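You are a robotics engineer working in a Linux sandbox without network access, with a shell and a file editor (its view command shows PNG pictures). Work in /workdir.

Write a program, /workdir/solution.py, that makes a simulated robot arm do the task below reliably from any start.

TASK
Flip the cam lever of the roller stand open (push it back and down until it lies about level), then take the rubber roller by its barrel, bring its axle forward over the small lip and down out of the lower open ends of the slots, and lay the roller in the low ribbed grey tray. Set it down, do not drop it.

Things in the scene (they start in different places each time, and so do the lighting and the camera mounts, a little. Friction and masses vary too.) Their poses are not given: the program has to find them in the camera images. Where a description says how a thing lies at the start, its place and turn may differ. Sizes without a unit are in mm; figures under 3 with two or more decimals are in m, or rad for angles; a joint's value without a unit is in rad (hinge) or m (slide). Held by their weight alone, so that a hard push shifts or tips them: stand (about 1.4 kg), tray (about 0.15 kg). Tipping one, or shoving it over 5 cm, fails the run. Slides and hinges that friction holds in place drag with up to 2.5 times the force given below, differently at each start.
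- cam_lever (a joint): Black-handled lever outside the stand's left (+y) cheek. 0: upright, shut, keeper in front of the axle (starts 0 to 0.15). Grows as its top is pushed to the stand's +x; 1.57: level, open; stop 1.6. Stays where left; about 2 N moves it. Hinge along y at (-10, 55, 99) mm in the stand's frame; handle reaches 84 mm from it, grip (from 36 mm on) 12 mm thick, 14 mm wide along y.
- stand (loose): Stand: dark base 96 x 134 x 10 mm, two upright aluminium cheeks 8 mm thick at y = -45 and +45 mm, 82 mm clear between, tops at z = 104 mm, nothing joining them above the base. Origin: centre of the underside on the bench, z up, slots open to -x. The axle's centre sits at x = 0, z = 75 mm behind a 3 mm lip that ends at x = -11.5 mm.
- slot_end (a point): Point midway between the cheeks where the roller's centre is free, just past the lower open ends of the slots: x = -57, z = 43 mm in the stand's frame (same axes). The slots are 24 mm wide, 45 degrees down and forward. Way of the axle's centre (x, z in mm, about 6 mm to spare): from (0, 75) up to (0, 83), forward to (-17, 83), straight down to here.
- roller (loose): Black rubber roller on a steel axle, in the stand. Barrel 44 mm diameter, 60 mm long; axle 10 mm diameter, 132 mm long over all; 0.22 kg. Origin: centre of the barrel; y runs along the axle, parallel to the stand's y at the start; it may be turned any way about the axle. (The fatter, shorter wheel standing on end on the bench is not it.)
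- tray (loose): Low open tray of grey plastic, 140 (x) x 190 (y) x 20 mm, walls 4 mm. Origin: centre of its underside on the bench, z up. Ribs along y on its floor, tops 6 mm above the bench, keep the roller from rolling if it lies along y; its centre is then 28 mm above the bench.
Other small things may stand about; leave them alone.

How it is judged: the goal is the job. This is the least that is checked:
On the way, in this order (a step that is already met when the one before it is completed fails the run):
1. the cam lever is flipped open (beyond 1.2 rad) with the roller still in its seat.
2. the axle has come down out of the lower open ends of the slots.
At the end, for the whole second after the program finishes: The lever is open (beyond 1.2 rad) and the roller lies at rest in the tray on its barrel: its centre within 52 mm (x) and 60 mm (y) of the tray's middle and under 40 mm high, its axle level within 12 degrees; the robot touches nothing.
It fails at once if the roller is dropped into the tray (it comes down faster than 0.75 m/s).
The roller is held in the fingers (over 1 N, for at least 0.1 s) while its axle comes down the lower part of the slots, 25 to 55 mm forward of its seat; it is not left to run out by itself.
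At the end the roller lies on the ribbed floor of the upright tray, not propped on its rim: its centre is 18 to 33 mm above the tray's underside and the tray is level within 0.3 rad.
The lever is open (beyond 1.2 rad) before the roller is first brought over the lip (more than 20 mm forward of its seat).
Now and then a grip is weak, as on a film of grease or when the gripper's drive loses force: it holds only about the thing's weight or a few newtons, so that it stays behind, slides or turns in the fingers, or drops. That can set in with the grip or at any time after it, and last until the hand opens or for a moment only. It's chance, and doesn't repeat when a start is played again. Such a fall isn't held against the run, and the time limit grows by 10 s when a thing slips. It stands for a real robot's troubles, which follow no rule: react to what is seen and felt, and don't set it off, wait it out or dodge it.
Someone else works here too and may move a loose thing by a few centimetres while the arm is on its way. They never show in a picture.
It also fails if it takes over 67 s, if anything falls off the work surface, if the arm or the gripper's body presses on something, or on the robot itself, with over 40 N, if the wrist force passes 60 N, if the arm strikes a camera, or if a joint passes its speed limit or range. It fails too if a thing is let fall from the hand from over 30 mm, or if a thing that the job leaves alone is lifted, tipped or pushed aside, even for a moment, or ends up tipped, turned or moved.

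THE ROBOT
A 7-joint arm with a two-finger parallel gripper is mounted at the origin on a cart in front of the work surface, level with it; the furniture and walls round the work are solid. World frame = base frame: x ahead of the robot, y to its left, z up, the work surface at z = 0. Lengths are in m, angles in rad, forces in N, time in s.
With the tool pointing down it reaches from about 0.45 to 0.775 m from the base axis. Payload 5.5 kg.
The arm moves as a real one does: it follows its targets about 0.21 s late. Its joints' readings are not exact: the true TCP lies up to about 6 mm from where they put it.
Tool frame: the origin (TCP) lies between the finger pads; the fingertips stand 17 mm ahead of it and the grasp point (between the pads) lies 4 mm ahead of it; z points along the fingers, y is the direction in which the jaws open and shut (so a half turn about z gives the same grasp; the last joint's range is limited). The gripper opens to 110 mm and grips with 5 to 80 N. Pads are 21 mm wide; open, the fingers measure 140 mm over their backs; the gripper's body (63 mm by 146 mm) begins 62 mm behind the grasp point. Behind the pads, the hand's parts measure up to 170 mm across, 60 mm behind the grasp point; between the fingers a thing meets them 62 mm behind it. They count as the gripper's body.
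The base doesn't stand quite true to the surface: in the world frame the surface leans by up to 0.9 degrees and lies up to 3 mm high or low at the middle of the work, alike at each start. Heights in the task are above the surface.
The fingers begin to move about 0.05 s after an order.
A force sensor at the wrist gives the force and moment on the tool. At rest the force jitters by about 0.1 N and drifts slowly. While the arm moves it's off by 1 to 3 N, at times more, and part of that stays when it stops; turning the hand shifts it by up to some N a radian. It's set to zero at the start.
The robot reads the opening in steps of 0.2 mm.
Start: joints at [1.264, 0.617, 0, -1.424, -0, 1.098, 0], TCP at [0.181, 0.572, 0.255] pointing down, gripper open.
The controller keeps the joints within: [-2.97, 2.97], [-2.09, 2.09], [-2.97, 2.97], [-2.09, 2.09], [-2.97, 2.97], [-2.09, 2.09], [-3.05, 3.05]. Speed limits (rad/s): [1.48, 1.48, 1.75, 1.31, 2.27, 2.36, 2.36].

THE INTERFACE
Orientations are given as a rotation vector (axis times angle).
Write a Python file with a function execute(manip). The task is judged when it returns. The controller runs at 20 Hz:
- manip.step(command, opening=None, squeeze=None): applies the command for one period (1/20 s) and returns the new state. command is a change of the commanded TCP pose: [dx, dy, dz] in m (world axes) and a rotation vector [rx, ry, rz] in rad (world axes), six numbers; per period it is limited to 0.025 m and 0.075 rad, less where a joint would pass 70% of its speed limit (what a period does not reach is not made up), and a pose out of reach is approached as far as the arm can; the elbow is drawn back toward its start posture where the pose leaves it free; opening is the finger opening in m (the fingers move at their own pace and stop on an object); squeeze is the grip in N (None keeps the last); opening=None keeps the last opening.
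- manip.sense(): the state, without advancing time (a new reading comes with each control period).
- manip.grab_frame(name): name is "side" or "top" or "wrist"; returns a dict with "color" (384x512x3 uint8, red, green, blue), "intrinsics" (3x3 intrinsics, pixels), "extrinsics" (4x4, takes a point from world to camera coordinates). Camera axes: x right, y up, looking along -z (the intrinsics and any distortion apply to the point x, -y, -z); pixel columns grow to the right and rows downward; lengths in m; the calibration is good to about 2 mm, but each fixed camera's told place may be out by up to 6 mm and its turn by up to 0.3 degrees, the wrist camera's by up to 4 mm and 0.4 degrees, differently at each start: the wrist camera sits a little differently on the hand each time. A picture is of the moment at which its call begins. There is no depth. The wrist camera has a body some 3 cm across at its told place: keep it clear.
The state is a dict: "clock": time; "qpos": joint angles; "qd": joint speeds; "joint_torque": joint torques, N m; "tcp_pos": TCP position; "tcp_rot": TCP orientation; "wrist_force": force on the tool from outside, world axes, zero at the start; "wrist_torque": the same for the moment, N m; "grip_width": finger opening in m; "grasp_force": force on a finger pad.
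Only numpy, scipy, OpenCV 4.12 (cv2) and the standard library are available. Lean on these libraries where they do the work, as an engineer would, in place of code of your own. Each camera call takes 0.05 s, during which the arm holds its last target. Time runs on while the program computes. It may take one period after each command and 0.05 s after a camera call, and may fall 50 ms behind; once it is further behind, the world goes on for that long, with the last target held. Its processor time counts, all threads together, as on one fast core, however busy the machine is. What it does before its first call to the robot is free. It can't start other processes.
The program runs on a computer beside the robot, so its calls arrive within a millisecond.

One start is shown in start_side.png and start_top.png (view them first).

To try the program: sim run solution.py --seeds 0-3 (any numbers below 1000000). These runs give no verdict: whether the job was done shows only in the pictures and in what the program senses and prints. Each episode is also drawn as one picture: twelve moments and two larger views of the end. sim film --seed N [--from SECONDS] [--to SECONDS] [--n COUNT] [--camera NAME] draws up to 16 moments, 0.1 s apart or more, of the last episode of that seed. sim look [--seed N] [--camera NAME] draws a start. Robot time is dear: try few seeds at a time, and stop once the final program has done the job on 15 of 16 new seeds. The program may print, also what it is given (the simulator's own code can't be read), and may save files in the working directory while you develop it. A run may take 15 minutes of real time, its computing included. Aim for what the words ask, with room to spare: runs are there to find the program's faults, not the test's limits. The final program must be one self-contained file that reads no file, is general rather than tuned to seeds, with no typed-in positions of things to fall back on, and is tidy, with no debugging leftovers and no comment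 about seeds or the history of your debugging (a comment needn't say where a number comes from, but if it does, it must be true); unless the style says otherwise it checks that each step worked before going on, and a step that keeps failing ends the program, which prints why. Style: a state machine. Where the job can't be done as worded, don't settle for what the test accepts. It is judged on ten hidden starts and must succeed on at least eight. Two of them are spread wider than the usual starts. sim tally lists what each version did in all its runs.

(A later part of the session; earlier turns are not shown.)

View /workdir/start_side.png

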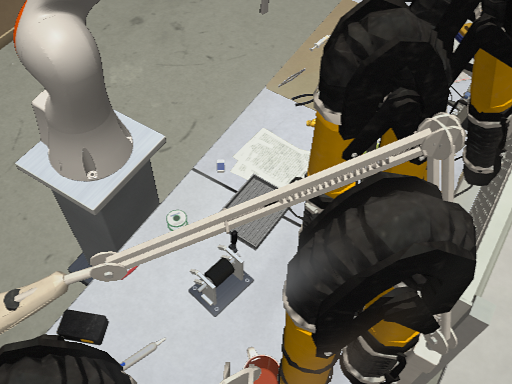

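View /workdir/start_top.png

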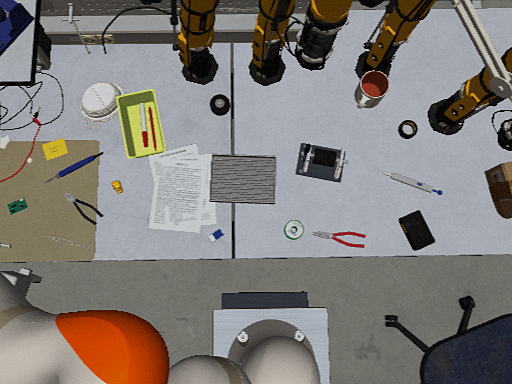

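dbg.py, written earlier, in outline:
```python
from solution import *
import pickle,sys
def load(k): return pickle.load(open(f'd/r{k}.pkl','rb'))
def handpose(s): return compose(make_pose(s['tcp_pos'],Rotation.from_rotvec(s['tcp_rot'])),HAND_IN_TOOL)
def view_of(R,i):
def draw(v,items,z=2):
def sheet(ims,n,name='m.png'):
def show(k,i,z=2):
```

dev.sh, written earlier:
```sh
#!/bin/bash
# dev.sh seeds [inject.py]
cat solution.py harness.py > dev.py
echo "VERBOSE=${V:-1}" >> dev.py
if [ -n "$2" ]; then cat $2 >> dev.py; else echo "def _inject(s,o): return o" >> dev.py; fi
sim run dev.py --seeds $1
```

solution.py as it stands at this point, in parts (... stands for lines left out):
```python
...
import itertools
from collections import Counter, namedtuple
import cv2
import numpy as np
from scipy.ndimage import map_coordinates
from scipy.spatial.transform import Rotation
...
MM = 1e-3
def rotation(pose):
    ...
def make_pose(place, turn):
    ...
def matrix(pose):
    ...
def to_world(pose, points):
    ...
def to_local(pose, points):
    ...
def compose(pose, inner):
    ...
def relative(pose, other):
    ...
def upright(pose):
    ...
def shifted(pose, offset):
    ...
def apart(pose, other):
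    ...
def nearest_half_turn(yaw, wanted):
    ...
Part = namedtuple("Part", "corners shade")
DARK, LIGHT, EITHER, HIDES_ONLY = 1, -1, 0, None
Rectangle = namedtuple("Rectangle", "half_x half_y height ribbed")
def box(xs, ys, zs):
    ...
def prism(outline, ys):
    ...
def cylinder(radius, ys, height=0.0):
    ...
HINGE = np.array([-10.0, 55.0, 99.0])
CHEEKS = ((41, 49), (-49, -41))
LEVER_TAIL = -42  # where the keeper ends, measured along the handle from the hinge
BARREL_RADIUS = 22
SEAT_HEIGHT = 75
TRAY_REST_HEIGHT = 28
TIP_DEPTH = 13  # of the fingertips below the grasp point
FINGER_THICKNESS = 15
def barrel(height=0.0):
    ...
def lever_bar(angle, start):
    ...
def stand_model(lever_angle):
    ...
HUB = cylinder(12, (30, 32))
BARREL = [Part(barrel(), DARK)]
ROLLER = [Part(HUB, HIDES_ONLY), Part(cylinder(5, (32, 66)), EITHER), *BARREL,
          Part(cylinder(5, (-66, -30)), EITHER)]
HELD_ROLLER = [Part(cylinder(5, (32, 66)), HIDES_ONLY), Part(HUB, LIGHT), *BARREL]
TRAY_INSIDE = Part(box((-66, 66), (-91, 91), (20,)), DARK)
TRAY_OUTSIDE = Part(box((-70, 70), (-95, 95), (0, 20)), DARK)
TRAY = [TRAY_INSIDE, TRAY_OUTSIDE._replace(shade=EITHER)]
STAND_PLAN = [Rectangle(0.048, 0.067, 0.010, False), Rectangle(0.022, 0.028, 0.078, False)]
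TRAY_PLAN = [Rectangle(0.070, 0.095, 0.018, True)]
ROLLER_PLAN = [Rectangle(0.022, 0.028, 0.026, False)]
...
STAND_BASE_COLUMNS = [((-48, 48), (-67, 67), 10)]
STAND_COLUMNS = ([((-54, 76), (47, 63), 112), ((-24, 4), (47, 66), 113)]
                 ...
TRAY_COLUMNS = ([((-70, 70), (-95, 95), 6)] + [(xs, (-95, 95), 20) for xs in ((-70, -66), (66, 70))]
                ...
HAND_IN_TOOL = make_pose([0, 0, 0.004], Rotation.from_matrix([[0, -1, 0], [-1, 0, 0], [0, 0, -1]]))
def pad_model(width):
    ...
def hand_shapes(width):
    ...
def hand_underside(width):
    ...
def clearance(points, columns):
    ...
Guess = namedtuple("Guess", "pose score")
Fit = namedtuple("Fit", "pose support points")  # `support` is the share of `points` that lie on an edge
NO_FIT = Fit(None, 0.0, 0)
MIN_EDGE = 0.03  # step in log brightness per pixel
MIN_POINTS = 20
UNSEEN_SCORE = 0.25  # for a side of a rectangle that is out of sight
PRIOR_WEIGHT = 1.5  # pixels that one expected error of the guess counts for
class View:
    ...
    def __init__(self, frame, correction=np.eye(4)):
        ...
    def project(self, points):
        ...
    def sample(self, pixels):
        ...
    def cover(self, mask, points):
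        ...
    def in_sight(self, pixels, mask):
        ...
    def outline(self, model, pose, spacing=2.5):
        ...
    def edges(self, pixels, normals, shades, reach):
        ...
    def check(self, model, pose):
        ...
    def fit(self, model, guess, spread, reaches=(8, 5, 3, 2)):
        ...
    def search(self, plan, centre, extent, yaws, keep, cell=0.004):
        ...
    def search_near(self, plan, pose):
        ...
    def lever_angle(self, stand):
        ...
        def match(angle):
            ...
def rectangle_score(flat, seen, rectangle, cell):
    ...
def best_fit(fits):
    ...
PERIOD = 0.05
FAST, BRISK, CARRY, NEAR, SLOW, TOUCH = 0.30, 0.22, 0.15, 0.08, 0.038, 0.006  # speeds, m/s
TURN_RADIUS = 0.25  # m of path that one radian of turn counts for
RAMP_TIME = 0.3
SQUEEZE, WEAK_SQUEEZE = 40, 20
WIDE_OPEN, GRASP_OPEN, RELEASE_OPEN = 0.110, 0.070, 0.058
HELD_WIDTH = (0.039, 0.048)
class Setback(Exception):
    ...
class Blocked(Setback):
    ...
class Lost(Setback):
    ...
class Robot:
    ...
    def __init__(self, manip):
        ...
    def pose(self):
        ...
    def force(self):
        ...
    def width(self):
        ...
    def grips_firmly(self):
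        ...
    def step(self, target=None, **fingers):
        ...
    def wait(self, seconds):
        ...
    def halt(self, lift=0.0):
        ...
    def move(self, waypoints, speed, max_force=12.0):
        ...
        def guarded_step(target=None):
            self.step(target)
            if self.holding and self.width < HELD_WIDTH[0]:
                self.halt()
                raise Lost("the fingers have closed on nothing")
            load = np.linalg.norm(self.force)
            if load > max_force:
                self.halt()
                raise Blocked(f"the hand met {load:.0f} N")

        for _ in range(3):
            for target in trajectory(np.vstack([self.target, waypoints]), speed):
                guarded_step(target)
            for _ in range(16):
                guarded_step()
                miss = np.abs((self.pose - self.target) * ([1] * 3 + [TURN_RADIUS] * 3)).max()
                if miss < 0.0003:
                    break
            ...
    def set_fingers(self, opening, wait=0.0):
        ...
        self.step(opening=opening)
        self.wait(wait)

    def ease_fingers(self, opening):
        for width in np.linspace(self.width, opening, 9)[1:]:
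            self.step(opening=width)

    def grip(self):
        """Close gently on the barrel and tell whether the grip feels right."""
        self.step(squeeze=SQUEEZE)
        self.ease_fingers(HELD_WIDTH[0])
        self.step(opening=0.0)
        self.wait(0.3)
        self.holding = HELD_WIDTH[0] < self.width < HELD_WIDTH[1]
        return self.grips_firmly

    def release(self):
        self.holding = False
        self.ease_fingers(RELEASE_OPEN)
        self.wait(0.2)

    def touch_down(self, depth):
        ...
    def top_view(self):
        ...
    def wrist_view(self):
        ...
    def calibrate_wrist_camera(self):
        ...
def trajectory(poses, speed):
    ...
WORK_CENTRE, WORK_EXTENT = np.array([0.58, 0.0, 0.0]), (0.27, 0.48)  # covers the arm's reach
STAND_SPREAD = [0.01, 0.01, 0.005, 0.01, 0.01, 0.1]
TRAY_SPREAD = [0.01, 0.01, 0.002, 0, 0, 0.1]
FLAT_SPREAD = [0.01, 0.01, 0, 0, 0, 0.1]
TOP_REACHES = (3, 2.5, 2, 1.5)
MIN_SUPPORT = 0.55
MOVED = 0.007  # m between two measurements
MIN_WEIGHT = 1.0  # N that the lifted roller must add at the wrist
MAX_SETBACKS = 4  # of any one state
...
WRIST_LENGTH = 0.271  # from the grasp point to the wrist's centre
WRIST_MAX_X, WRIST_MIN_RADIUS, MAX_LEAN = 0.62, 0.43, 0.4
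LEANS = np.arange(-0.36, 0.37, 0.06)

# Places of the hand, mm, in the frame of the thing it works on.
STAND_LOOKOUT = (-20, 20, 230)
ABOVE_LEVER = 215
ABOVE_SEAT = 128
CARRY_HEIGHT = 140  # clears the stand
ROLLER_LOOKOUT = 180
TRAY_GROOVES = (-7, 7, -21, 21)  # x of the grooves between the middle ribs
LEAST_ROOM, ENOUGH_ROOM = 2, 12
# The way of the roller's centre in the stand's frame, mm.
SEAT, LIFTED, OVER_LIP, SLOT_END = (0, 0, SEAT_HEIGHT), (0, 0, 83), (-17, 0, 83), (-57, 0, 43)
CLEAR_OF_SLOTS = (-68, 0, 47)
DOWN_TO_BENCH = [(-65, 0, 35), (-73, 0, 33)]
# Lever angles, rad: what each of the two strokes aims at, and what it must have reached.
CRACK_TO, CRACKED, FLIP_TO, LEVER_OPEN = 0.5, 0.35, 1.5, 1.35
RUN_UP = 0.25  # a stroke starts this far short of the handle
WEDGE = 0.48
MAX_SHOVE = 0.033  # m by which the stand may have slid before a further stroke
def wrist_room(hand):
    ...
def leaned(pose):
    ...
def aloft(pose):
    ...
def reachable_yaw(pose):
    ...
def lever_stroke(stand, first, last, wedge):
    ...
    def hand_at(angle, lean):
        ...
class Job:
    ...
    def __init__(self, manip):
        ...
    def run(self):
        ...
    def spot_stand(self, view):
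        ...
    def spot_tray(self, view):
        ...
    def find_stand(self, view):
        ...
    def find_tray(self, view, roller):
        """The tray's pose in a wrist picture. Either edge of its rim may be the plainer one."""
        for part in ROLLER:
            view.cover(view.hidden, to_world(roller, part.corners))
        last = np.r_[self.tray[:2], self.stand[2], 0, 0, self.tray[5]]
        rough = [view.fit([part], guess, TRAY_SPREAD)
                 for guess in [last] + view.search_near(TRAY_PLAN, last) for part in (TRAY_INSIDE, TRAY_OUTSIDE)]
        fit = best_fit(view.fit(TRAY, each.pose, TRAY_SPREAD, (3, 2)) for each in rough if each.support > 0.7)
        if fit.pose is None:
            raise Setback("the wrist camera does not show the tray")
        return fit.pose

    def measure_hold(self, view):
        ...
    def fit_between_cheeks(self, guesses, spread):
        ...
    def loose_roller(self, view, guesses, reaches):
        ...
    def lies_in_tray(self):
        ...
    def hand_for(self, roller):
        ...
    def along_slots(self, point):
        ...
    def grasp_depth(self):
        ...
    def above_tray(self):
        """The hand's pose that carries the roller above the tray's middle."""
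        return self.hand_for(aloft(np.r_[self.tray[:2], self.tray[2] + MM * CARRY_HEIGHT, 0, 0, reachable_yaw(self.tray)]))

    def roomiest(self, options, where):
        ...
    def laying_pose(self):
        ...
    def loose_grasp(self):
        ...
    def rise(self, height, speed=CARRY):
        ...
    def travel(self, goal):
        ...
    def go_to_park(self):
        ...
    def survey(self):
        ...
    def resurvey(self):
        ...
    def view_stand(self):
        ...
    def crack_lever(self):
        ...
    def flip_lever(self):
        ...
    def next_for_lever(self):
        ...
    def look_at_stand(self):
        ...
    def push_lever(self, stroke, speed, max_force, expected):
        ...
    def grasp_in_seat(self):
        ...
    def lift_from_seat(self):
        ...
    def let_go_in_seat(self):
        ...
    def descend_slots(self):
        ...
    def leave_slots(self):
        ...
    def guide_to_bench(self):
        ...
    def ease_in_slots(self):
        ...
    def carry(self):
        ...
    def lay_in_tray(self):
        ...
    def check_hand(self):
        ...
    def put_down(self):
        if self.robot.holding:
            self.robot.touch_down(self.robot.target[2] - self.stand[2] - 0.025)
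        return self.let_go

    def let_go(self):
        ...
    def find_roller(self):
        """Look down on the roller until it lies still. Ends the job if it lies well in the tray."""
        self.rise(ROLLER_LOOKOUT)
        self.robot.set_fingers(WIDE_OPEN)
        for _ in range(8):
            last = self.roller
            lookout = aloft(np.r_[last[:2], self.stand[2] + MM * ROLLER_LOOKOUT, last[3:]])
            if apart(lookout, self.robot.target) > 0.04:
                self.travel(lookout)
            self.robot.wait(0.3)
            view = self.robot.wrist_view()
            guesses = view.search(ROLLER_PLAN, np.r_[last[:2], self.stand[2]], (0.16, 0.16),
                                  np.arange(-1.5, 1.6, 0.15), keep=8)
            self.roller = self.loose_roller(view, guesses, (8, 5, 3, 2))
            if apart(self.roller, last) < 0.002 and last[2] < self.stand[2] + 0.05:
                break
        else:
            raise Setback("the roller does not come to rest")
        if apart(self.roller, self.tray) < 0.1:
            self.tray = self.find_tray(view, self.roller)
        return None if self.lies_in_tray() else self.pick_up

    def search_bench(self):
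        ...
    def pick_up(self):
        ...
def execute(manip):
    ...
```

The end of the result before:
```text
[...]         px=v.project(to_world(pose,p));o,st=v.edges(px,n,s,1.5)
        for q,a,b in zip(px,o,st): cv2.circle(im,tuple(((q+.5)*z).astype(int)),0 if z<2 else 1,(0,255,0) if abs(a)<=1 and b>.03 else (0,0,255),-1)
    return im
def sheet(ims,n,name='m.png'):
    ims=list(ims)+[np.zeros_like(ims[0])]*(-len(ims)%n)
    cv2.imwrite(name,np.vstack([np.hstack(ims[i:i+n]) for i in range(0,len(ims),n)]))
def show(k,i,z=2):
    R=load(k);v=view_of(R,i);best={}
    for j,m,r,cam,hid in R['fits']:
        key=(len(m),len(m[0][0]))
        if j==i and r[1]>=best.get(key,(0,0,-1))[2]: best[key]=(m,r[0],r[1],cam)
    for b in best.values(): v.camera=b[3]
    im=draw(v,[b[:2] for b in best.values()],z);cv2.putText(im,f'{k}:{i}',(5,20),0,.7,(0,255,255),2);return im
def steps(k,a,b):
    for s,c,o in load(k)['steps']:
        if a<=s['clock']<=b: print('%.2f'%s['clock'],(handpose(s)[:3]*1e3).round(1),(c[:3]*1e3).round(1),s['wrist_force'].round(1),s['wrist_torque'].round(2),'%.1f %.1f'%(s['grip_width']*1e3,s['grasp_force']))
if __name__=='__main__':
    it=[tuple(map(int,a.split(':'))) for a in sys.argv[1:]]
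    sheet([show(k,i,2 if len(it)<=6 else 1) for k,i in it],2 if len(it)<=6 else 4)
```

```bash
cd /workdir && cat -n solution.py | sed -n 1000,1100p; ls; sim tally | tail -60
```

```text
  1000	                break
  1001	        else:
  1002	            raise Setback("the roller does not come to rest")
  1003	        if apart(self.roller, self.tray) < 0.1:
  1004	            self.tray = self.find_tray(view, self.roller)
  1005	        return None if self.lies_in_tray() else self.pick_up
  1006	
  1007	    def search_bench(self):
  1008	        """Find the roller with the top camera, where the picture has turned dark since the start."""
  1009	        self.go_to_park()
  1010	        view = self.robot.top_view()
  1011	        guesses = []
  1012	        for guess in view.search(ROLLER_PLAN, WORK_CENTRE, WORK_EXTENT, np.arange(-1.5, 1.6, 0.15), keep=80):
  1013	            pixels = view.project(to_world(guess.pose, box((-12, 0, 12), (-18, 0, 18), (30,))))
  1014	            if np.median(self.first_top_view.sample(pixels) - view.sample(pixels)) > 0.3:
  1015	                guesses.append(guess)
  1016	        self.roller = self.loose_roller(view, guesses, TOP_REACHES)
  1017	        return self.find_roller
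  1018	
  1019	    def pick_up(self):
  1020	        grasp = self.loose_grasp()
  1021	        self.robot.set_fingers(RELEASE_OPEN)
  1022	        near = shifted(grasp, (0, 0, 15))
  1023	        self.robot.move([aloft(np.r_[near[:2], self.stand[2] + MM * CARRY_HEIGHT, near[3:]]),
  1024	                         near + [0, 0, 0.06, 0, 0, 0], near + [0, 0, 0.03, 0, 0, 0]], CARRY)
  1025	        self.robot.move([near, grasp], SLOW, max_force=8)
  1026	        if not self.robot.grip():
  1027	            raise Setback("the grip is weak or has missed")
  1028	        self.held = relative(grasp, upright(self.roller)) * [0, 1, 1, 0, 0, 0]
  1029	        self.robot.move(shifted(grasp, (0, 0, 12)), SLOW)
  1030	        if self.measure_hold(self.robot.wrist_view()) > 6:
  1031	            raise Setback("the roller has stayed behind")
  1032	        return self.carry
  1033	
  1034	
  1035	def execute(manip):
  1036	    Job(manip).run()
d
dbg.py
dev.py
dev.sh
harness.py
inj_a.py
inj_b.py
inj_w.py
m.png
m2.png
pics
probe.py
solution.py
start_side.png
start_top.png
t0.py
t1.py
t10.py
t2.py
t3.py
t4.py
t5.py
t6.py
t7.py
t8.py
t9.py
tops
vis.py
versions 1-1: 1 runs
version 2, probe.py: 1 runs, on seeds 0; peak wrist force 3 N, highest fall 0 mm, largest shift of a thing to be left alone 0 mm
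version 3, dev.py: 1 runs, on seeds 0; peak wrist force 19 N, highest fall 1 mm, largest shift of a thing to be left alone 0 mm
version 4, dev.py: 3 runs, on seeds 0-2; peak wrist force 6 N, highest fall 0 mm, largest shift of a thing to be left alone 0 mm
version 5, probe.py: 1 runs, on seeds 2; peak wrist force 2 N, highest fall 0 mm, largest shift of a thing to be left alone 0 mm
version 6, dev.py: 3 runs, on seeds 9,36,47; peak wrist force 26 N, highest fall 0 mm, largest shift of a thing to be left alone 0 mm
version 7, dev.py: 4 runs, on seeds 2,36,47,134; peak wrist force 38 N, highest fall 0 mm, largest shift of a thing to be left alone 0 mm
version 8, dev.py: 1 runs, on seeds 134; peak wrist force 6 N, highest fall 0 mm, largest shift of a thing to be left alone 0 mm
version 9, dev.py: 6 runs, on seeds 3-8; peak wrist force 68 N, highest fall 0 mm, largest shift of a thing to be left alone 0 mm
version 10, dev.py: 3 runs, on seeds 5-7; peak wrist force 10 N, highest fall 0 mm, largest shift of a thing to be left alone 0 mm
version 11, dev.py: 2 runs, on seeds 6-7; peak wrist force 6 N, highest fall 0 mm, largest shift of a thing to be left alone 0 mm
version 12, dev.py: 1 runs, on seeds 15; peak wrist force 4 N, highest fall 102 mm, largest shift of a thing to be left alone 0 mm
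version 13, dev.py: 1 runs, on seeds 28; peak wrist force 24 N, highest fall 1 mm, largest shift of a thing to be left alone 0 mm
The program as it stands hasn't run.
```

```bash
cd /workdir && cp solution.py d/sol_v13.py && cat > t11.py <<'E'
from dbg import *
import time,os
class J(Job):
    def __init__(s): pass
def variant(j,view,roller):
    return j.find_tray(view,roller)
for k in range(7,25):
  R=load(k)
  st=[f[2][0] for f in R['fits'] if len(f[1])>8 and f[2][0] is not None and f[2][1]>.75 and R['frames'][f[0]][0]=='wrist']
  if not st: continue
  for i in sorted({f[0] for f in R['fits'] if len(f[1])==2 and abs(f[1][0][0]).max()>.09 and R['frames'][f[0]][0]=='wrist'}):
    v=view_of(R,i);j=J();fits=[f for f in R['fits'] if f[0]==i]
    old=max([f[2] for f in fits if len(f[1])==2 and abs(f[1][0][0]).max()>.09],key=lambda r:r[2]*(2*r[1]-1))
    j.tray=old[0]+[.004,-.003,0,0,0,.02];j.stand=st[-1]
    rr=[f[2] for f in fits if len(f[1]) in(3,4)]
    if not rr: continue
    rol=max(rr,key=lambda r:r[1])[0]
    t=time.time()
    try:
        n=j.find_tray(v,rol); print(k,i,'stand z %.1f'%(j.stand[2]*1e3),'old',(old[0][:3]*1e3).round(1),'new',(n[:3]*1e3).round(1),round(v.check(TRAY,n).support,2),round(time.time()-t,2))
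    except Setback as e: print(k,i,'FAIL')
E
python3 - <<'E'
s=open('solution.py').read()
def rep(a,b):
    global s
    assert s.count(a)==1,a
    s=s.replace(a,b)
rep("""        rough = [view.fit([part], guess, TRAY_SPREAD)
""","""        rough = [view.fit([part], guess, FLAT_SPREAD)
""")
rep("for each in rough if each.support > 0.7)","for each in rough if each.support > 0.4)")
open('solution.py','w').write(s)
E
python3 t11.py
```

```text
7 12 stand z -1.0 old [702.9 -82.2   1. ] new [703.6 -85.9   1. ] 0.97 0.24
7 13 stand z -1.0 old [703.4 -86.1   0.3] new [703.4 -86.1   0.3] 1.0 0.18
7 15 stand z -1.0 old [703.6 -86.   -5.2] new [704.2 -86.    2. ] 0.99 0.17
8 9 stand z -1.2 old [ 479.  -254.5    1.6] new [ 479.1 -254.5    1.5] 1.0 0.2
8 10 stand z -1.2 old [ 479.3 -255.1    1.3] new [ 480.8 -254.5   -3.7] 0.86 0.13
8 11 stand z -1.2 old [ 479.1 -254.1    1.9] new [ 479.2 -254.1    1.6] 0.98 0.15
9 9 stand z -0.1 old [626.   68.3   1.4] new [626.   68.3   1.3] 0.99 0.19
9 10 stand z -0.1 old [625.6  71.8   1.2] new [625.9  68.1   1.1] 1.0 0.19
9 11 stand z -0.1 old [626.   68.    0.7] new [626.   68.    0.7] 1.0 0.16
10 9 stand z -1.0 old [ 662.7 -103.5    0.8] new [ 662.7 -103.5    0.7] 0.84 0.17
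10 10 stand z -1.0 old [ 662.9 -103.2    0.8] new [ 662.9 -103.2    0.7] 0.95 0.2
10 11 stand z -1.0 old [ 662.8 -103.3    0.5] new [ 662.8 -103.3    0.5] 0.98 0.18
10 12 stand z -1.0 old [ 662.8 -103.5    1.3] new [ 662.8 -103.5    1.2] 0.94 0.23
11 9 stand z -0.2 old [626.1  68.2   1.4] new [626.   68.2   1.3] 0.99 0.19
11 10 stand z -0.2 old [626.1  68.3   1.3] new [626.1  68.3   1.2] 0.99 0.21
11 11 stand z -0.2 old [625.7  72.    1.6] new [625.7  72.    1.5] 0.77 0.27
15 9 stand z -2.3 old [ 517.5 -232.9    1.2] new [ 519.1 -232.8   -5.8] 0.89 0.19
15 10 stand z -2.3 old [ 517.6 -233.1    0.9] new [ 519.2 -232.9   -4.2] 0.87 0.16
15 12 stand z -2.3 old [ 517.5 -232.7    2.1] new [ 518.9 -232.6   -4.8] 0.73 0.2
16 9 stand z -1.3 old [546.9 124.8   1.3] new [546.9 124.8   1.2] 0.99 0.19
16 10 stand z -1.3 old [547.1 125.1   0.7] new [547.1 125.1   0.6] 0.99 0.19
16 11 stand z -1.3 old [547.1 128.8   1.4] new [546.4 125.    1.3] 0.88 0.2
17 9 stand z -0.9 old [ 613.3 -210.2    1.5] new [ 613.3 -210.2    1.4] 1.0 0.22
17 10 stand z -0.9 old [ 613.1 -210.1    1.1] new [ 613.1 -210.1    1. ] 0.99 0.2
17 11 stand z -0.9 old [ 613.3 -210.     2.1] new [ 613.3 -210.     2. ] 1.0 0.19
18 11 stand z -0.6 old [500.2 137.6   0.9] new [500.2 137.6   0.9] 0.99 0.17
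18 12 stand z -0.6 old [500.3 137.5   0.7] new [500.3 137.5   0.7] 0.99 0.2
18 13 stand z -0.6 old [500.  137.8   1.3] new [500.  137.8   1.2] 0.99 0.24
19 11 stand z -1.6 old [ 499.5 -160.1    1.1] new [ 499.5 -160.1    1. ] 0.99 0.16
19 12 stand z -1.6 old [ 499.7 -160.4    0.7] new [ 499.7 -160.4    0.6] 0.99 0.16
19 14 stand z -1.6 old [ 499.4 -160.1    1.8] new [ 499.4 -160.1    1.7] 1.0 0.21
20 11 stand z -1.4 old [559.3 185.8   0.8] new [559.3 185.9   0.7] 0.99 0.15
20 12 stand z -1.4 old [559.5 186.1   0.5] new [559.5 186.1   0.4] 0.98 0.17
20 13 stand z -1.4 old [558.8 189.7   1.2] new [559.4 185.9   1.3] 0.88 0.18
23 16 stand z -1.0 old [ 516.3 -264.1    1.5] new [ 516.3 -264.1    1.3] 1.0 0.23
23 17 stand z -1.0 old [ 516.5 -264.1    0.9] new [ 516.5 -264.2    0.9] 0.99 0.14
23 18 stand z -1.0 old [ 516.2 -264.4    2.5] new [ 516.2 -264.5    2.5] 0.98 0.2
24 16 stand z -0.5 old [ 522.1 -242.4   -5.4] new [ 520.8 -242.9    1.6] 0.91 0.16
24 17 stand z -0.5 old [ 520.8 -243.7    1.3] new [ 520.8 -243.6    1.2] 0.99 0.15
```

```bash
cd /workdir && python3 - <<'E'
s=open('solution.py').read()
def rep(a,b):
    global s
    assert s.count(a)==1,a
    s=s.replace(a,b)
rep("""        rough = [view.fit([part], guess, FLAT_SPREAD)
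                 for guess in [last] + view.search_near(TRAY_PLAN, last) for part in (TRAY_INSIDE, TRAY_OUTSIDE)]
        fit = best_fit(view.fit(TRAY, each.pose, TRAY_SPREAD, (3, 2)) for each in rough if each.support > 0.4)
        if fit.pose is None:
            raise Setback("the wrist camera does not show the tray")
        return fit.pose
""","""        rough = [view.fit([part], guess, TRAY_SPREAD)
                 for guess in [last] + view.search_near(TRAY_PLAN, last) for part in (TRAY_INSIDE, TRAY_OUTSIDE)]
        fit = best_fit(view.fit(TRAY, each.pose, TRAY_SPREAD, (3, 2)) for each in rough if each.support > 0.7)
        if fit.pose is None:
            raise Setback("the wrist camera does not show the tray")
        # One edge of the rim is easily taken for the other: also try the poses a wall's width away.
        rivals = [shifted(fit.pose, offset) for offset in ((0, 4, 0), (0, -4, 0), (0, 0, 6), (0, 0, -6))]
        return best_fit([fit] + [view.fit(TRAY, rival, TRAY_SPREAD, (3, 2)) for rival in rivals]).pose
""")
open('solution.py','w').write(s)
E
python3 t11.py
```

```text
7 12 stand z -1.0 old [702.9 -82.2   1. ] new [706.3 -85.2  -5.8] 0.9 0.2
7 13 stand z -1.0 old [703.4 -86.1   0.3] new [703.4 -86.1   0.3] 1.0 0.19
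7 15 stand z -1.0 old [703.6 -86.   -5.2] new [704.1 -85.9   2.2] 0.99 0.18
8 9 stand z -1.2 old [ 479.  -254.5    1.6] new [ 479.  -254.5    1.6] 1.0 0.19
8 10 stand z -1.2 old [ 479.3 -255.1    1.3] new [ 479.3 -255.1    1.3] 0.99 0.17
8 11 stand z -1.2 old [ 479.1 -254.1    1.9] new [ 479.1 -254.1    1.9] 0.98 0.2
9 9 stand z -0.1 old [626.   68.3   1.4] new [626.   68.3   1.4] 0.99 0.19
9 10 stand z -0.1 old [625.6  71.8   1.2] new [625.9  68.1   1.1] 1.0 0.18
9 11 stand z -0.1 old [626.   68.    0.7] new [626.   68.    0.7] 1.0 0.18
10 9 stand z -1.0 old [ 662.7 -103.5    0.8] new [ 662.7 -103.5    0.8] 0.84 0.18
10 10 stand z -1.0 old [ 662.9 -103.2    0.8] new [ 662.9 -103.2    1. ] 0.95 0.17
10 11 stand z -1.0 old [ 662.8 -103.3    0.5] new [ 662.8 -103.3    0.5] 0.98 0.17
10 12 stand z -1.0 old [ 662.8 -103.5    1.3] new [ 662.8 -103.5    1.2] 0.94 0.19
11 9 stand z -0.2 old [626.1  68.2   1.4] new [626.1  68.2   1.4] 0.99 0.17
11 10 stand z -0.2 old [626.1  68.3   1.3] new [626.1  68.3   1.3] 0.99 0.21
11 11 stand z -0.2 old [625.7  72.    1.6] new [626.   68.4   1.6] 1.0 0.2
15 9 stand z -2.3 old [ 517.5 -232.9    1.2] new [ 517.5 -232.9    1.2] 1.0 0.15
15 10 stand z -2.3 old [ 517.6 -233.1    0.9] new [ 517.6 -233.1    0.9] 0.99 0.16
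15 12 stand z -2.3 old [ 517.5 -232.7    2.1] new [ 517.5 -232.7    2.1] 1.0 0.2
16 9 stand z -1.3 old [546.9 124.8   1.3] new [546.9 124.8   1.3] 0.99 0.21
16 10 stand z -1.3 old [547.1 125.1   0.7] new [547.1 125.1   0.8] 0.98 0.21
16 11 stand z -1.3 old [547.1 128.8   1.4] new [546.4 125.    1.4] 0.88 0.25
17 9 stand z -0.9 old [ 613.3 -210.2    1.5] new [ 613.3 -210.2    1.5] 1.0 0.2
17 10 stand z -0.9 old [ 613.1 -210.1    1.1] new [ 613.1 -210.1    1. ] 0.99 0.2
17 11 stand z -0.9 old [ 613.3 -210.     2.1] new [ 613.3 -210.     2.1] 1.0 0.21
18 11 stand z -0.6 old [500.2 137.6   0.9] new [500.2 137.6   0.9] 0.99 0.15
18 12 stand z -0.6 old [500.3 137.5   0.7] new [500.3 137.5   0.7] 0.99 0.16
18 13 stand z -0.6 old [500.  137.8   1.3] new [500.  137.8   1.3] 0.99 0.18
19 11 stand z -1.6 old [ 499.5 -160.1    1.1] new [ 499.5 -160.1    1.3] 1.0 0.24
19 12 stand z -1.6 old [ 499.7 -160.4    0.7] new [ 499.7 -160.4    0.7] 0.99 0.23
19 14 stand z -1.6 old [ 499.4 -160.1    1.8] new [ 499.4 -160.1    1.8] 1.0 0.17
20 11 stand z -1.4 old [559.3 185.8   0.8] new [559.3 185.8   0.8] 1.0 0.14
20 12 stand z -1.4 old [559.5 186.1   0.5] new [559.5 186.1   0.5] 0.98 0.15
20 13 stand z -1.4 old [558.8 189.7   1.2] new [559.4 185.9   1.4] 0.88 0.17
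23 16 stand z -1.0 old [ 516.3 -264.1    1.5] new [ 516.3 -264.1    1.5] 1.0 0.19
23 17 stand z -1.0 old [ 516.5 -264.1    0.9] new [ 516.5 -264.2    0.9] 0.99 0.16
23 18 stand z -1.0 old [ 516.2 -264.4    2.5] new [ 516.2 -264.4    2.5] 0.98 0.18
24 16 stand z -0.5 old [ 522.1 -242.4   -5.4] new [ 520.8 -242.9    1.6] 0.91 0.23
24 17 stand z -0.5 old [ 520.8 -243.7    1.3] new [ 520.8 -243.7    1.3] 1.0 0.22
```

```bash
cd /workdir && python3 - <<'E'
s=open('solution.py').read()
def rep(a,b):
    global s
    assert s.count(a)==1,a
    s=s.replace(a,b)
rep("""        rivals = [shifted(fit.pose, offset) for offset in ((0, 4, 0), (0, -4, 0), (0, 0, 6), (0, 0, -6))]
        return best_fit([fit] + [view.fit(TRAY, rival, TRAY_SPREAD, (3, 2)) for rival in rivals]).pose
""","""        for offset in ((0, 4, 0), (0, -4, 0), (0, 0, 6), (0, 0, -6)):
            fit = best_fit([fit, view.fit(TRAY, shifted(fit.pose, offset), TRAY_SPREAD, (3, 2))])
        return fit.pose
""")
# put down a little higher
rep("self.stand[2] - 0.025)","self.stand[2] - MM * PUT_DOWN_HEIGHT)")
rep("ROLLER_LOOKOUT = 180\n","ROLLER_LOOKOUT = 180\nPUT_DOWN_HEIGHT = 28  # keeps the fingertips off the stand's base\n")
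# regrip in place
rep('''    def grip(self):
        """Close gently on the barrel and tell whether the grip feels right."""
        self.step(squeeze=SQUEEZE)
        self.ease_fingers(HELD_WIDTH[0])
        self.step(opening=0.0)
        self.wait(0.3)
        self.holding = HELD_WIDTH[0] < self.width < HELD_WIDTH[1]
        return self.grips_firmly
''','''    def grip(self, tries=3):
        """Close gently on the barrel, afresh if the pads feel too little force; tells whether it is firm."""
        for _ in range(tries):
            if self.holding:
                print("         the grip is weak: gripping again")
                self.release()
            self.step(squeeze=SQUEEZE)
            self.ease_fingers(HELD_WIDTH[0])
            self.step(opening=0.0)
            self.wait(0.3)
            self.holding = HELD_WIDTH[0] < self.width < HELD_WIDTH[1]
            if self.grips_firmly or not self.holding:
                break
        return self.grips_firmly
''')
rep('''        if not self.robot.grip():
            raise Setback("the roller cannot be gripped again")''','''        if not self.robot.grip(tries=1):
            raise Setback("the roller cannot be gripped again")''')
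rep("""                if miss < 0.0003:
""","""                if miss < max(0.0003, 0.004 * speed):
""")
rep("        self.rise(ROLLER_LOOKOUT)\n","        self.rise(ROLLER_LOOKOUT, BRISK)\n")
open('solution.py','w').write(s)
E
python3 t11.py | awk '{print}' | head -8; awk 'length>120{print FILENAME": "FNR}' solution.py; for n in $(grep -oE '^[A-Z_, ]+ =' solution.py | tr -d '=,' ); do c=$(grep -cw $n solution.py); [ $c -lt 2 ] && echo unused $n; done; for n in $(grep -oE 'def \w+' solution.py | cut -c5-); do c=$(grep -cw $n solution.py); [ $c -lt 2 ] && echo unused $n; done
```

```text
7 12 stand z -1.0 old [702.9 -82.2   1. ] new [706.3 -85.2  -5.8] 0.9 0.2
7 13 stand z -1.0 old [703.4 -86.1   0.3] new [703.4 -86.1   0.3] 1.0 0.19
7 15 stand z -1.0 old [703.6 -86.   -5.2] new [704.1 -85.9   2.2] 0.99 0.19
8 9 stand z -1.2 old [ 479.  -254.5    1.6] new [ 479.  -254.5    1.6] 1.0 0.17
8 10 stand z -1.2 old [ 479.3 -255.1    1.3] new [ 479.3 -255.1    1.3] 0.99 0.17
8 11 stand z -1.2 old [ 479.1 -254.1    1.9] new [ 479.1 -254.1    1.9] 0.98 0.24
9 9 stand z -0.1 old [626.   68.3   1.4] new [626.   68.3   1.4] 0.99 0.2
9 10 stand z -0.1 old [625.6  71.8   1.2] new [625.9  68.1   1.1] 1.0 0.19
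solution.py: 757
unused execute
```

```bash
cd /workdir && python3 - <<'E'
s=open('solution.py').read()
def rep(a,b):
    global s
    assert s.count(a)==1,a
    s=s.replace(a,b)
rep("""        for offset in ((0, 4, 0), (0, -4, 0), (0, 0, 6), (0, 0, -6)):
""","""        for offset in ((0, 4, 0), (0, -4, 0), (0, 0, 6), (3, 0, 6), (-3, 0, 6), (0, 0, -6)):
""")
rep("""        return self.hand_for(aloft(np.r_[self.tray[:2], self.tray[2] + MM * CARRY_HEIGHT, 0, 0, reachable_yaw(self.tray)]))
""","""        roller = np.r_[self.tray[:2], self.tray[2] + MM * CARRY_HEIGHT, 0, 0, reachable_yaw(self.tray)]
        return self.hand_for(aloft(roller))
""")
open('solution.py','w').write(s)
E
python3 t11.py | awk '{print $1,$2,$(NF-2),$(NF-1),$NF}' | paste - - - -; V=0 ./dev.sh 200-202
```

```text
7 12 ] 0.98 0.23	7 13 0.3] 1.0 0.22	7 15 2.2] 0.99 0.26	8 9 1.6] 1.0 0.25
8 10 1.3] 0.99 0.23	8 11 1.9] 0.98 0.26	9 9 1.4] 0.99 0.15	9 10 1.1] 1.0 0.14
9 11 0.7] 1.0 0.15	10 9 0.8] 0.84 0.21	10 10 ] 0.95 0.23	10 11 0.5] 0.98 0.25
10 12 1.2] 0.94 0.25	11 9 1.4] 0.99 0.18	11 10 1.3] 0.99 0.28	11 11 1.6] 1.0 0.29
15 9 1.2] 1.0 0.28	15 10 0.9] 0.99 0.23	15 12 2.1] 1.0 0.25	16 9 1.3] 0.99 0.23
16 10 0.8] 0.98 0.2	16 11 1.5] 0.91 0.27	17 9 1.5] 1.0 0.22	17 10 ] 0.99 0.19
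17 11 2.1] 1.0 0.24	18 11 0.9] 0.99 0.23	18 12 0.7] 0.99 0.24	18 13 1.3] 0.99 0.27
19 11 1.3] 1.0 0.22	19 12 0.7] 0.99 0.25	19 14 1.8] 1.0 0.29	20 11 0.8] 1.0 0.25
20 12 0.5] 0.98 0.2	20 13 1.5] 0.96 0.21	23 16 1.5] 1.0 0.23	23 17 0.9] 0.99 0.18
23 18 2.5] 0.98 0.21	24 16 1.6] 0.91 0.19	24 17 1.3] 1.0 0.23	
seed 200: ran (30.05 s, 0.8 s of it while the program computed)
  peaks (forces smoothed over 0.04 s; joint_speed as a share of its limit): {'wrist_N': 50.56, 'joint_speed': 0.57}
  printed:
      0.0 s  survey
      0.0 s  view_stand
      3.8 s  crack_lever
     10.2 s  flip_lever
     17.4 s  grasp_in_seat
     20.9 s  lift_from_seat
     21.8 s  descend_slots
             did not work: the hand met 26 N
     23.2 s  ease_in_slots
     24.4 s  descend_slots
             did not work: the hand met 17 N
     25.1 s  ease_in_slots
     26.3 s  descend_slots
             did not work: the hand met 16 N
     26.9 s  ease_in_slots
     28.1 s  descend_slots
             did not work: the hand met 16 N
    Giving up: descend_slots keeps failing (the hand met 16 N).
    cam [-1.6  0.4 -0.1] lever 1.56 final None
    rec 26
seed 201: ran (37.93 s, 1.13 s of it while the program computed)
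  peaks (forces smoothed over 0.04 s; joint_speed as a share of its limit): {'wrist_N': 10.19, 'joint_speed': 0.5}
  printed:
      0.0 s  survey
      0.0 s  view_stand
      3.0 s  crack_lever
      9.5 s  flip_lever
     17.3 s  grasp_in_seat
     20.9 s  lift_from_seat
     21.7 s  descend_slots
     24.2 s  leave_slots
     25.1 s  carry
     29.9 s  lay_in_tray
     34.0 s  let_go
     34.6 s  find_roller
    Done: the lever is open and the roller lies in the tray.
    cam [-1.3 -0.6 -0.4] lever 1.52 final [-0.0074 -0.0002  0.0255 -0.0012 -0.      0.0289]
    rec 27
seed 202: ran (37.38 s, 1.07 s of it while the program computed)
  peaks (forces smoothed over 0.04 s; joint_speed as a share of its limit): {'wrist_N': 12.53, 'joint_speed': 0.52}
  printed:
      0.0 s  survey
      0.0 s  view_stand
      3.4 s  crack_lever
      9.7 s  flip_lever
     16.9 s  grasp_in_seat
     20.5 s  lift_from_seat
     21.4 s  descend_slots
     23.9 s  leave_slots
     24.7 s  carry
     29.2 s  lay_in_tray
     33.5 s  let_go
     34.1 s  find_roller
    Done: the lever is open and the roller lies in the tray.
    cam [-2.3 -3.3 -0.2] lever 1.56 final [-0.0069 -0.0002  0.0248 -0.001   0.     -0.0203]
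    rec 25
seed 200 drawn, picture: /workdir/pics/film_31_200.png
seed 201 drawn, picture: /workdir/pics/film_31_201.png
seed 202 drawn, picture: /workdir/pics/film_31_202.png
3 run
```

```bash
cd /workdir && python3 -c "
from dbg import *
steps(26,20.0,25.2)
R=load(26)
for f in R['fits']:
    if f[0]>=6 and f[2][0] is not None: print(f[0],len(f[1]),f[2])
"; python3 dbg.py 26:6 26:7 26:8 26:9
```

View /workdir/pics/film_31_200.png

```text
20.00 [614.2  55.6  72.7] [0. 0. 0.] [-0.4  0.4  0. ] [-0.01 -0.01 -0.01] 70.0 0.0
20.05 [614.3  55.6  72.4] [0. 0. 0.] [-0.1  0.2 -0.1] [-0.01 -0.01  0.01] 70.0 0.0
20.10 [614.3  55.7  72.2] [0. 0. 0.] [-0.3  0.2  0. ] [-0.01 -0.01  0.01] 70.0 0.0
20.15 [614.3  55.6  72. ] [0. 0. 0.] [-0.1  0.2 -0.1] [-0.01  0.   -0.  ] 70.0 0.0
20.20 [614.3  55.7  72. ] [0. 0. 0.] [-0.1 -0.1  0. ] [-0.   -0.01  0.  ] 70.0 0.0
20.25 [614.3  55.7  72. ] [0. 0. 0.] [-0.1 -0.   0. ] [-0.   -0.01  0.  ] 67.5 0.0
20.30 [614.3  55.6  71.9] [0. 0. 0.] [-0.1 -0.  -0.1] [-0.02  0.    0.  ] 64.0 0.0
20.35 [614.3  55.6  71.9] [0. 0. 0.] [-0.1  0.  -0. ] [ 0.   -0.01  0.01] 60.4 0.0
20.40 [614.3  55.6  71.9] [0. 0. 0.] [-0.1  0.1  0. ] [-0.02  0.    0.01] 56.5 0.0
20.45 [614.3  55.6  71.9] [0. 0. 0.] [-0.1  0.   0.1] [-0.   -0.    0.01] 52.7 0.0
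20.50 [614.3  55.7  71.9] [0. 0. 0.] [-0.1  0.1  0.1] [-0.02 -0.01 -0.  ] 48.8 0.0
20.55 [614.3  55.6  71.9] [0. 0. 0.] [-0.1 -0.   0. ] [ 0.   -0.01 -0.  ] 45.0 0.0
20.60 [614.3  55.7  71.9] [0. 0. 0.] [ 0.1 -0.1  0.3] [-0.01 -0.01 -0.01] 43.4 40.0
20.65 [614.3  55.7  71.9] [0. 0. 0.] [-0.1 -0.   0.2] [-0.01  0.01 -0.02] 43.4 40.0
20.70 [614.3  55.7  71.9] [0. 0. 0.] [-0.   0.   0.2] [-0.01  0.   -0.01] 43.4 40.0
20.75 [614.3  55.7  71.9] [0. 0. 0.] [-0.2 -0.   0.2] [-0.02  0.   -0.01] 43.4 40.0
20.80 [614.3  55.7  71.9] [0. 0. 0.] [-0.1 -0.   0.3] [-0.01  0.   -0.02] 43.4 40.0
20.85 [614.3  55.6  71.9] [0. 0. 0.] [-0.1 -0.1  0.2] [-0.01  0.02 -0.01] 43.4 40.0
20.90 [614.3  55.6  71.9] [0. 0. 0.] [-0.1 -0.   0.2] [-0.01  0.02 -0.01] 43.4 40.0
21.00 [614.3  55.7  71.9] [-0.   0.   0.3] [-0.1 -0.1  0.2] [-0.02  0.01 -0.01] 43.4 40.0
21.05 [614.3  55.7  71.9] [-0.   0.   0.5] [-0.2  0.  -0.3] [-0.02 -0.   -0.01] 43.4 40.0
21.10 [614.2  55.6  72. ] [-0.   0.   0.8] [ 0.1  0.  -2.3] [-0.   -0.03  0.  ] 43.4 40.0
21.15 [614.2  55.7  72.1] [-0.   0.   1.1] [ 0.   0.  -2.9] [-0.   -0.01 -0.01] 43.4 40.0
21.20 [614.2  55.6  72.5] [-0.   0.   1.3] [ 0.1  0.1 -3. ] [-0.01 -0.   -0.  ] 43.4 40.0
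21.25 [614.1  55.6  73.1] [-0.   0.   1.3] [ 0.2  0.2 -3. ] [-0.01  0.    0.  ] 43.4 40.0
21.30 [614.1  55.6  74. ] [-0.   0.   1.1] [-0.4 -0.  -3.1] [-0.01 -0.    0.01] 43.4 40.0
21.35 [614.1  55.7  75. ] [-0.   0.   0.8] [-0.5  0.1 -2.9] [-0.01 -0.01  0.01] 43.4 40.0
21.40 [614.1  55.7  76. ] [-0.   0.   0.5] [-0.6 -0.1 -2.7] [-0.02 -0.01  0.01] 43.4 40.0
21.45 [614.1  55.7  77. ] [-0.   0.   0.3] [-0.5  0.1 -2.7] [ 0.   -0.01  0.01] 43.4 40.0
21.50 [614.1  55.7  77.9] [0. 0. 0.] [-0.3  0.4 -2.7] [-0. -0.  0.] 43.4 40.0
21.55 [614.1  55.7  78.5] [0. 0. 0.] [-0.   0.2 -2.7] [-0.01 -0.01 -0.  ] 43.4 40.0
21.60 [614.1  55.7  79. ] [0. 0. 0.] [ 0.2  0.1 -2.7] [-0.01 -0.   -0.  ] 43.4 40.0
21.65 [614.1  55.7  79.3] [0. 0. 0.] [-0.1  0.1 -2.8] [-0.02 -0.01  0.  ] 43.4 40.0
21.70 [614.1  55.7  79.5] [0. 0. 0.] [-0.2  0.1 -3.1] [-0.02 -0.01 -0.  ] 43.4 40.0
21.75 [614.1  55.7  79.6] [0. 0. 0.] [-0.2  0.1 -3. ] [-0.   -0.01 -0.01] 43.4 40.0
21.85 [614.1  55.7  79.7] [-0.3  0.1 -0. ] [-0.2  0.1 -3. ] [-0.02  0.   -0.01] 43.4 40.0
21.90 [614.   55.7  79.7] [-0.6  0.1 -0. ] [-0.   0.1 -3.1] [-0.01 -0.01 -0.01] 43.4 40.0
21.95 [613.9  55.8  79.7] [-0.9  0.2 -0. ] [-0.2  0.1 -3. ] [-0.02 -0.02  0.  ] 43.4 40.0
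22.00 [613.6  55.8  79.7] [-1.2  0.3 -0. ] [ 0.1 -0.  -3. ] [-0.02 -0.03  0.01] 43.4 40.0
22.05 [613.2  55.9  79.7] [-1.5  0.4 -0. ] [ 0.1  0.3 -2.9] [-0.02 -0.03  0.  ] 43.4 40.0
22.10 [612.4  56.1  79.7] [-1.8  0.4 -0. ] [ 0.3 -0.1 -2.3] [-0.02 -0.03 -0.01] 43.6 19.9
22.15 [611.4  56.3  79.7] [-1.8  0.4 -0. ] [ 0.7  0.2 -2.6] [-0.03 -0.06 -0.  ] 43.6 17.6
22.20 [610.6  56.5  79.9] [-1.8  0.4 -0. ] [ 5.4 -1.3  0.5] [-0.25 -0.97  0.  ] 43.6 17.4
22.25 [609.2  56.9  79.9] [-1.8  0.4 -0. ] [ 4.9 -1.3  0.5] [-0.24 -0.92 -0.01] 43.6 17.3
22.30 [607.7  57.3  79.9] [-1.8  0.4 -0. ] [ 5.2 -1.8  0.9] [-0.23 -0.9  -0.  ] 43.6 17.3
22.35 [606.   57.6  79.8] [-1.8  0.4 -0. ] [ 4.7 -1.2  0.4] [-0.23 -0.91  0.01] 43.6 17.3
22.40 [604.2  58.   79.8] [-1.6  0.4 -0.7] [ 4.4 -1.3  0.8] [-0.23 -0.92 -0.  ] 43.6 17.3
22.45 [602.5  58.4  79.8] [-1.3  0.3 -1.4] [ 4.5 -0.9  1.5] [-0.25 -0.93  0.01] 43.6 17.3
22.50 [600.8  58.9  79.5] [-1.3  0.3 -1.4] [ 4.9 -1.3  1.9] [-0.24 -0.93 -0.01] 43.6 17.3
22.55 [599.3  59.2  78.9] [-1.3  0.3 -1.4] [ 4.4 -1.4  1.6] [-0.23 -0.92  0.  ] 43.6 17.3
22.60 [597.8  59.6  78.1] [-1.3  0.3 -1.4] [ 5.2 -1.   1.6] [-0.23 -0.91 -0.  ] 43.6 17.3
22.65 [596.4  59.9  77.1] [-1.3  0.3 -1.4] [ 5.1 -1.3  1.6] [-0.22 -0.92 -0.  ] 43.6 17.3
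22.70 [595.   60.2  75.9] [-1.3  0.3 -1.4] [ 4.7 -1.6  1.6] [-0.22 -0.91  0.01] 43.6 17.3
22.75 [593.7  60.5  74.7] [-1.3  0.3 -1.4] [ 5.  -1.5  1.5] [-0.23 -0.9  -0.  ] 43.6 17.3
22.80 [592.4  60.8  73.4] [-1.3  0.3 -1.4] [ 4.6 -1.6  2. ] [-0.21 -0.88 -0.  ] 43.6 17.3
22.85 [591.2  61.1  72.2] [-1.3  0.3 -1.4] [ 7.4 -4.  24.6] [-0.88 -1.52 -0.03] 43.4 40.0
22.90 [591.   61.2  71.7] [ 5.6 -1.2  5.5] [10.8 -8.5 50.2] [-1.6  -2.07 -0.01] 43.4 40.0
22.95 [591.1  61.2  71.7] [0. 0. 0.] [10.6 -8.4 50.9] [-1.62 -2.08  0.02] 43.4 40.0
23.00 [591.2  61.1  71.9] [0. 0. 0.] [ 7.5 -6.3 35.7] [-1.22 -1.43  0.01] 43.4 40.0
23.05 [591.3  61.   72.1] [0. 0. 0.] [ 5.3 -4.8 25.5] [-0.95 -0.99  0.02] 43.4 40.0
23.10 [591.3  61.   72.2] [0. 0. 0.] [ 3.9 -3.9 19.1] [-0.72 -0.72  0.  ] 43.4 40.0
23.15 [591.4  61.1  72.3] [0. 0. 0.] [ 3.1 -3.  14.5] [-0.59 -0.59 -0.01] 43.4 40.0
23.20 [591.5  61.   72.4] [0. 0. 0.] [ 2.6 -2.6 11.7] [-0.5  -0.52 -0.02] 43.4 40.0
23.25 [591.5  61.   72.4] [0. 0. 0.] [ 2.4 -2.2 10.1] [-0.43 -0.47 -0.01] 43.4 40.0
23.30 [591.2  61.1  72.2] [0. 0. 0.] [-0.4  0.1 -0.6] [0.01 0.01 0.01] 46.4 0.0
23.35 [591.1  61.1  72.1] [0. 0. 0.] [-0.1  0.  -0.4] [-0.01 -0.01 -0.  ] 47.4 0.0
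23.40 [591.1  61.2  72.1] [0. 0. 0.] [-0.1 -0.1 -0.1] [-0.01 -0.01  0.01] 47.8 0.0
23.45 [591.1  61.2  72.1] [0. 0. 0.] [-0.1 -0.  -0.2] [-0.02 -0.01  0.  ] 48.0 0.0
23.50 [591.2  61.1  72.1] [0. 0. 0.] [-0.2 -0.  -0.1] [-0.01 -0.01 -0.  ] 48.0 0.0
23.55 [591.1  61.1  72.1] [0. 0. 0.] [-0.1 -0.1 -0.3] [-0.01 -0.01 -0.01] 48.0 0.0
23.60 [591.1  61.1  72.1] [0. 0. 0.] [-0.1 -0.1 -0.1] [-0.02 -0.   -0.  ] 48.0 0.0
23.65 [591.1  61.2  72.2] [0. 0. 0.] [-0.2 -0.1 -0.2] [-0.   -0.01  0.  ] 48.0 0.0
23.70 [591.1  61.1  72.1] [0. 0. 0.] [-0.1  0.  -0.2] [-0.01 -0.01 -0.  ] 48.0 0.0
23.75 [591.2  61.1  72.1] [0. 0. 0.] [-0.1 -0.1 -0.2] [-0.01 -0.01  0.  ] 48.0 0.0
23.80 [591.2  61.1  72.2] [0. 0. 0.] [ 0.8 -0.2 -0. ] [-0.04 -0.16  0.01] 47.2 0.4
23.85 [591.2  61.2  72.1] [0. 0. 0.] [ 0.6 -0.2 -0.1] [-0.04 -0.16  0.01] 46.2 0.4
23.90 [591.3  61.1  72.2] [0. 0. 0.] [ 1.8 -0.7  0.1] [-0.11 -0.37  0.  ] 45.2 1.0
23.95 [591.4  61.1  72.3] [0. 0. 0.] [ 4.9 -1.3  0.4] [-0.25 -0.92 -0.  ] 44.1 2.5
24.00 [591.5  61.   72.3] [0. 0. 0.] [ 3.7 -1.   0.2] [-0.18 -0.72 -0.02] 43.4 39.1
24.05 [591.5  61.1  72.3] [0. 0. 0.] [ 3.7 -1.   0.1] [-0.18 -0.72 -0.02] 43.4 40.0
24.10 [591.5  61.   72.3] [0. 0. 0.] [ 3.7 -1.   0.1] [-0.18 -0.72  0.  ] 43.4 40.0
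24.15 [591.5  61.1  72.3] [0. 0. 0.] [ 3.8 -1.   0.2] [-0.19 -0.72 -0.01] 43.4 40.0
24.20 [591.5  61.1  72.3] [0. 0. 0.] [ 3.7 -1.   0.1] [-0.18 -0.73 -0.01] 43.4 40.0
24.25 [591.5  61.   72.3] [0. 0. 0.] [ 3.8 -1.   0.2] [-0.18 -0.72 -0.02] 43.4 40.0
24.30 [591.5  61.   72.3] [0. 0. 0.] [ 3.7 -1.   0.1] [-0.19 -0.72 -0.02] 43.4 40.0
24.35 [591.5  61.   72.3] [0. 0. 0.] [ 3.7 -1.1  0.2] [-0.18 -0.72 -0.01] 43.4 40.0
24.40 [591.5  61.1  72.3] [0. 0. 0.] [ 3.8 -0.9  0.2] [-0.18 -0.72 -0.  ] 43.4 40.0
24.45 [591.5  61.1  72.3] [0. 0. 0.] [ 3.8 -1.   0.2] [-0.19 -0.72 -0.  ] 43.4 40.0
24.50 [591.5  61.1  72.3] [-0.2  0.  -0.2] [ 3.7 -1.   0.3] [-0.18 -0.73 -0.01] 43.4 40.0
24.55 [591.5  61.1  72.3] [-0.4  0.1 -0.4] [ 4.1 -1.2  0.7] [-0.2  -0.78 -0.  ] 43.4 40.0
24.60 [591.5  61.1  72.2] [-0.6  0.1 -0.7] [ 4.8 -1.2  2.5] [-0.24 -0.92 -0.01] 43.4 40.0
24.65 [591.5  61.2  72.1] [-0.8  0.2 -0.9] [ 5.9 -1.6  6.9] [-0.29 -1.09  0.  ] 43.4 40.0
24.70 [591.4  61.2  72. ] [-1.1  0.2 -1.1] [ 7.3 -3.  14.7] [-0.49 -1.34  0.  ] 43.4 40.0
24.75 [591.3  61.2  71.8] [ 3.3 -0.7  3.1] [ 9.4 -4.4 25.7] [-0.83 -1.74  0.02] 43.4 40.0
24.80 [591.3  61.3  71.7] [0. 0. 0.] [ 8.4 -4.6 26.9] [-0.86 -1.6   0.02] 43.4 40.0
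24.85 [591.4  61.2  71.8] [0. 0. 0.] [ 6.  -3.6 19.3] [-0.64 -1.13  0.02] 43.4 40.0
24.90 [591.4  61.1  71.9] [0. 0. 0.] [ 4.  -3.2 13.9] [-0.59 -0.79  0.01] 43.4 40.0
24.95 [591.5  61.1  72. ] [0. 0. 0.] [ 2.9 -2.7 10.6] [-0.49 -0.58  0.01] 43.4 40.0
25.00 [591.5  61.1  72.1] [0. 0. 0.] [ 2.3 -2.3  8.4] [-0.4  -0.44  0.01] 43.4 40.0
25.05 [591.5  61.1  72.1] [0. 0. 0.] [ 2.1 -1.9  7.1] [-0.36 -0.39  0.  ] 43.4 40.0
25.10 [591.6  61.   72.1] [0. 0. 0.] [ 1.9 -1.6  6.1] [-0.31 -0.37  0.01] 43.4 40.0
25.15 [591.3  61.2  72. ] [0. 0. 0.] [-0.1 -0.  -0.2] [-0.01 -0.    0.01] 46.4 0.0
25.20 [591.3  61.2  71.9] [0. 0. 0.] [-0.1 -0.1 -0.5] [-0.02  0.    0.01] 47.4 0.0
6 10 (array([ 0.6147,  0.0552, -0.0005, -0.0049, -0.0136, -0.2277]), np.float64(0.8517110266159695), 263)
7 10 (array([ 0.6158,  0.0552, -0.0011, -0.0018, -0.0206, -0.2294]), np.float64(0.8435374149659864), 294)
8 4 (array([ 0.6138,  0.0541,  0.0739, -0.0001, -0.    , -0.2293]), np.float64(0.9354838709677419), 31)
9 4 (array([ 0.6136,  0.0542,  0.0823, -0.    ,  0.0001, -0.2294]), np.float64(0.6666666666666666), 39)
9 4 (array([ 0.6136,  0.0542,  0.0822, -0.    ,  0.0001, -0.2294]), np.float64(0.65), 40)
```

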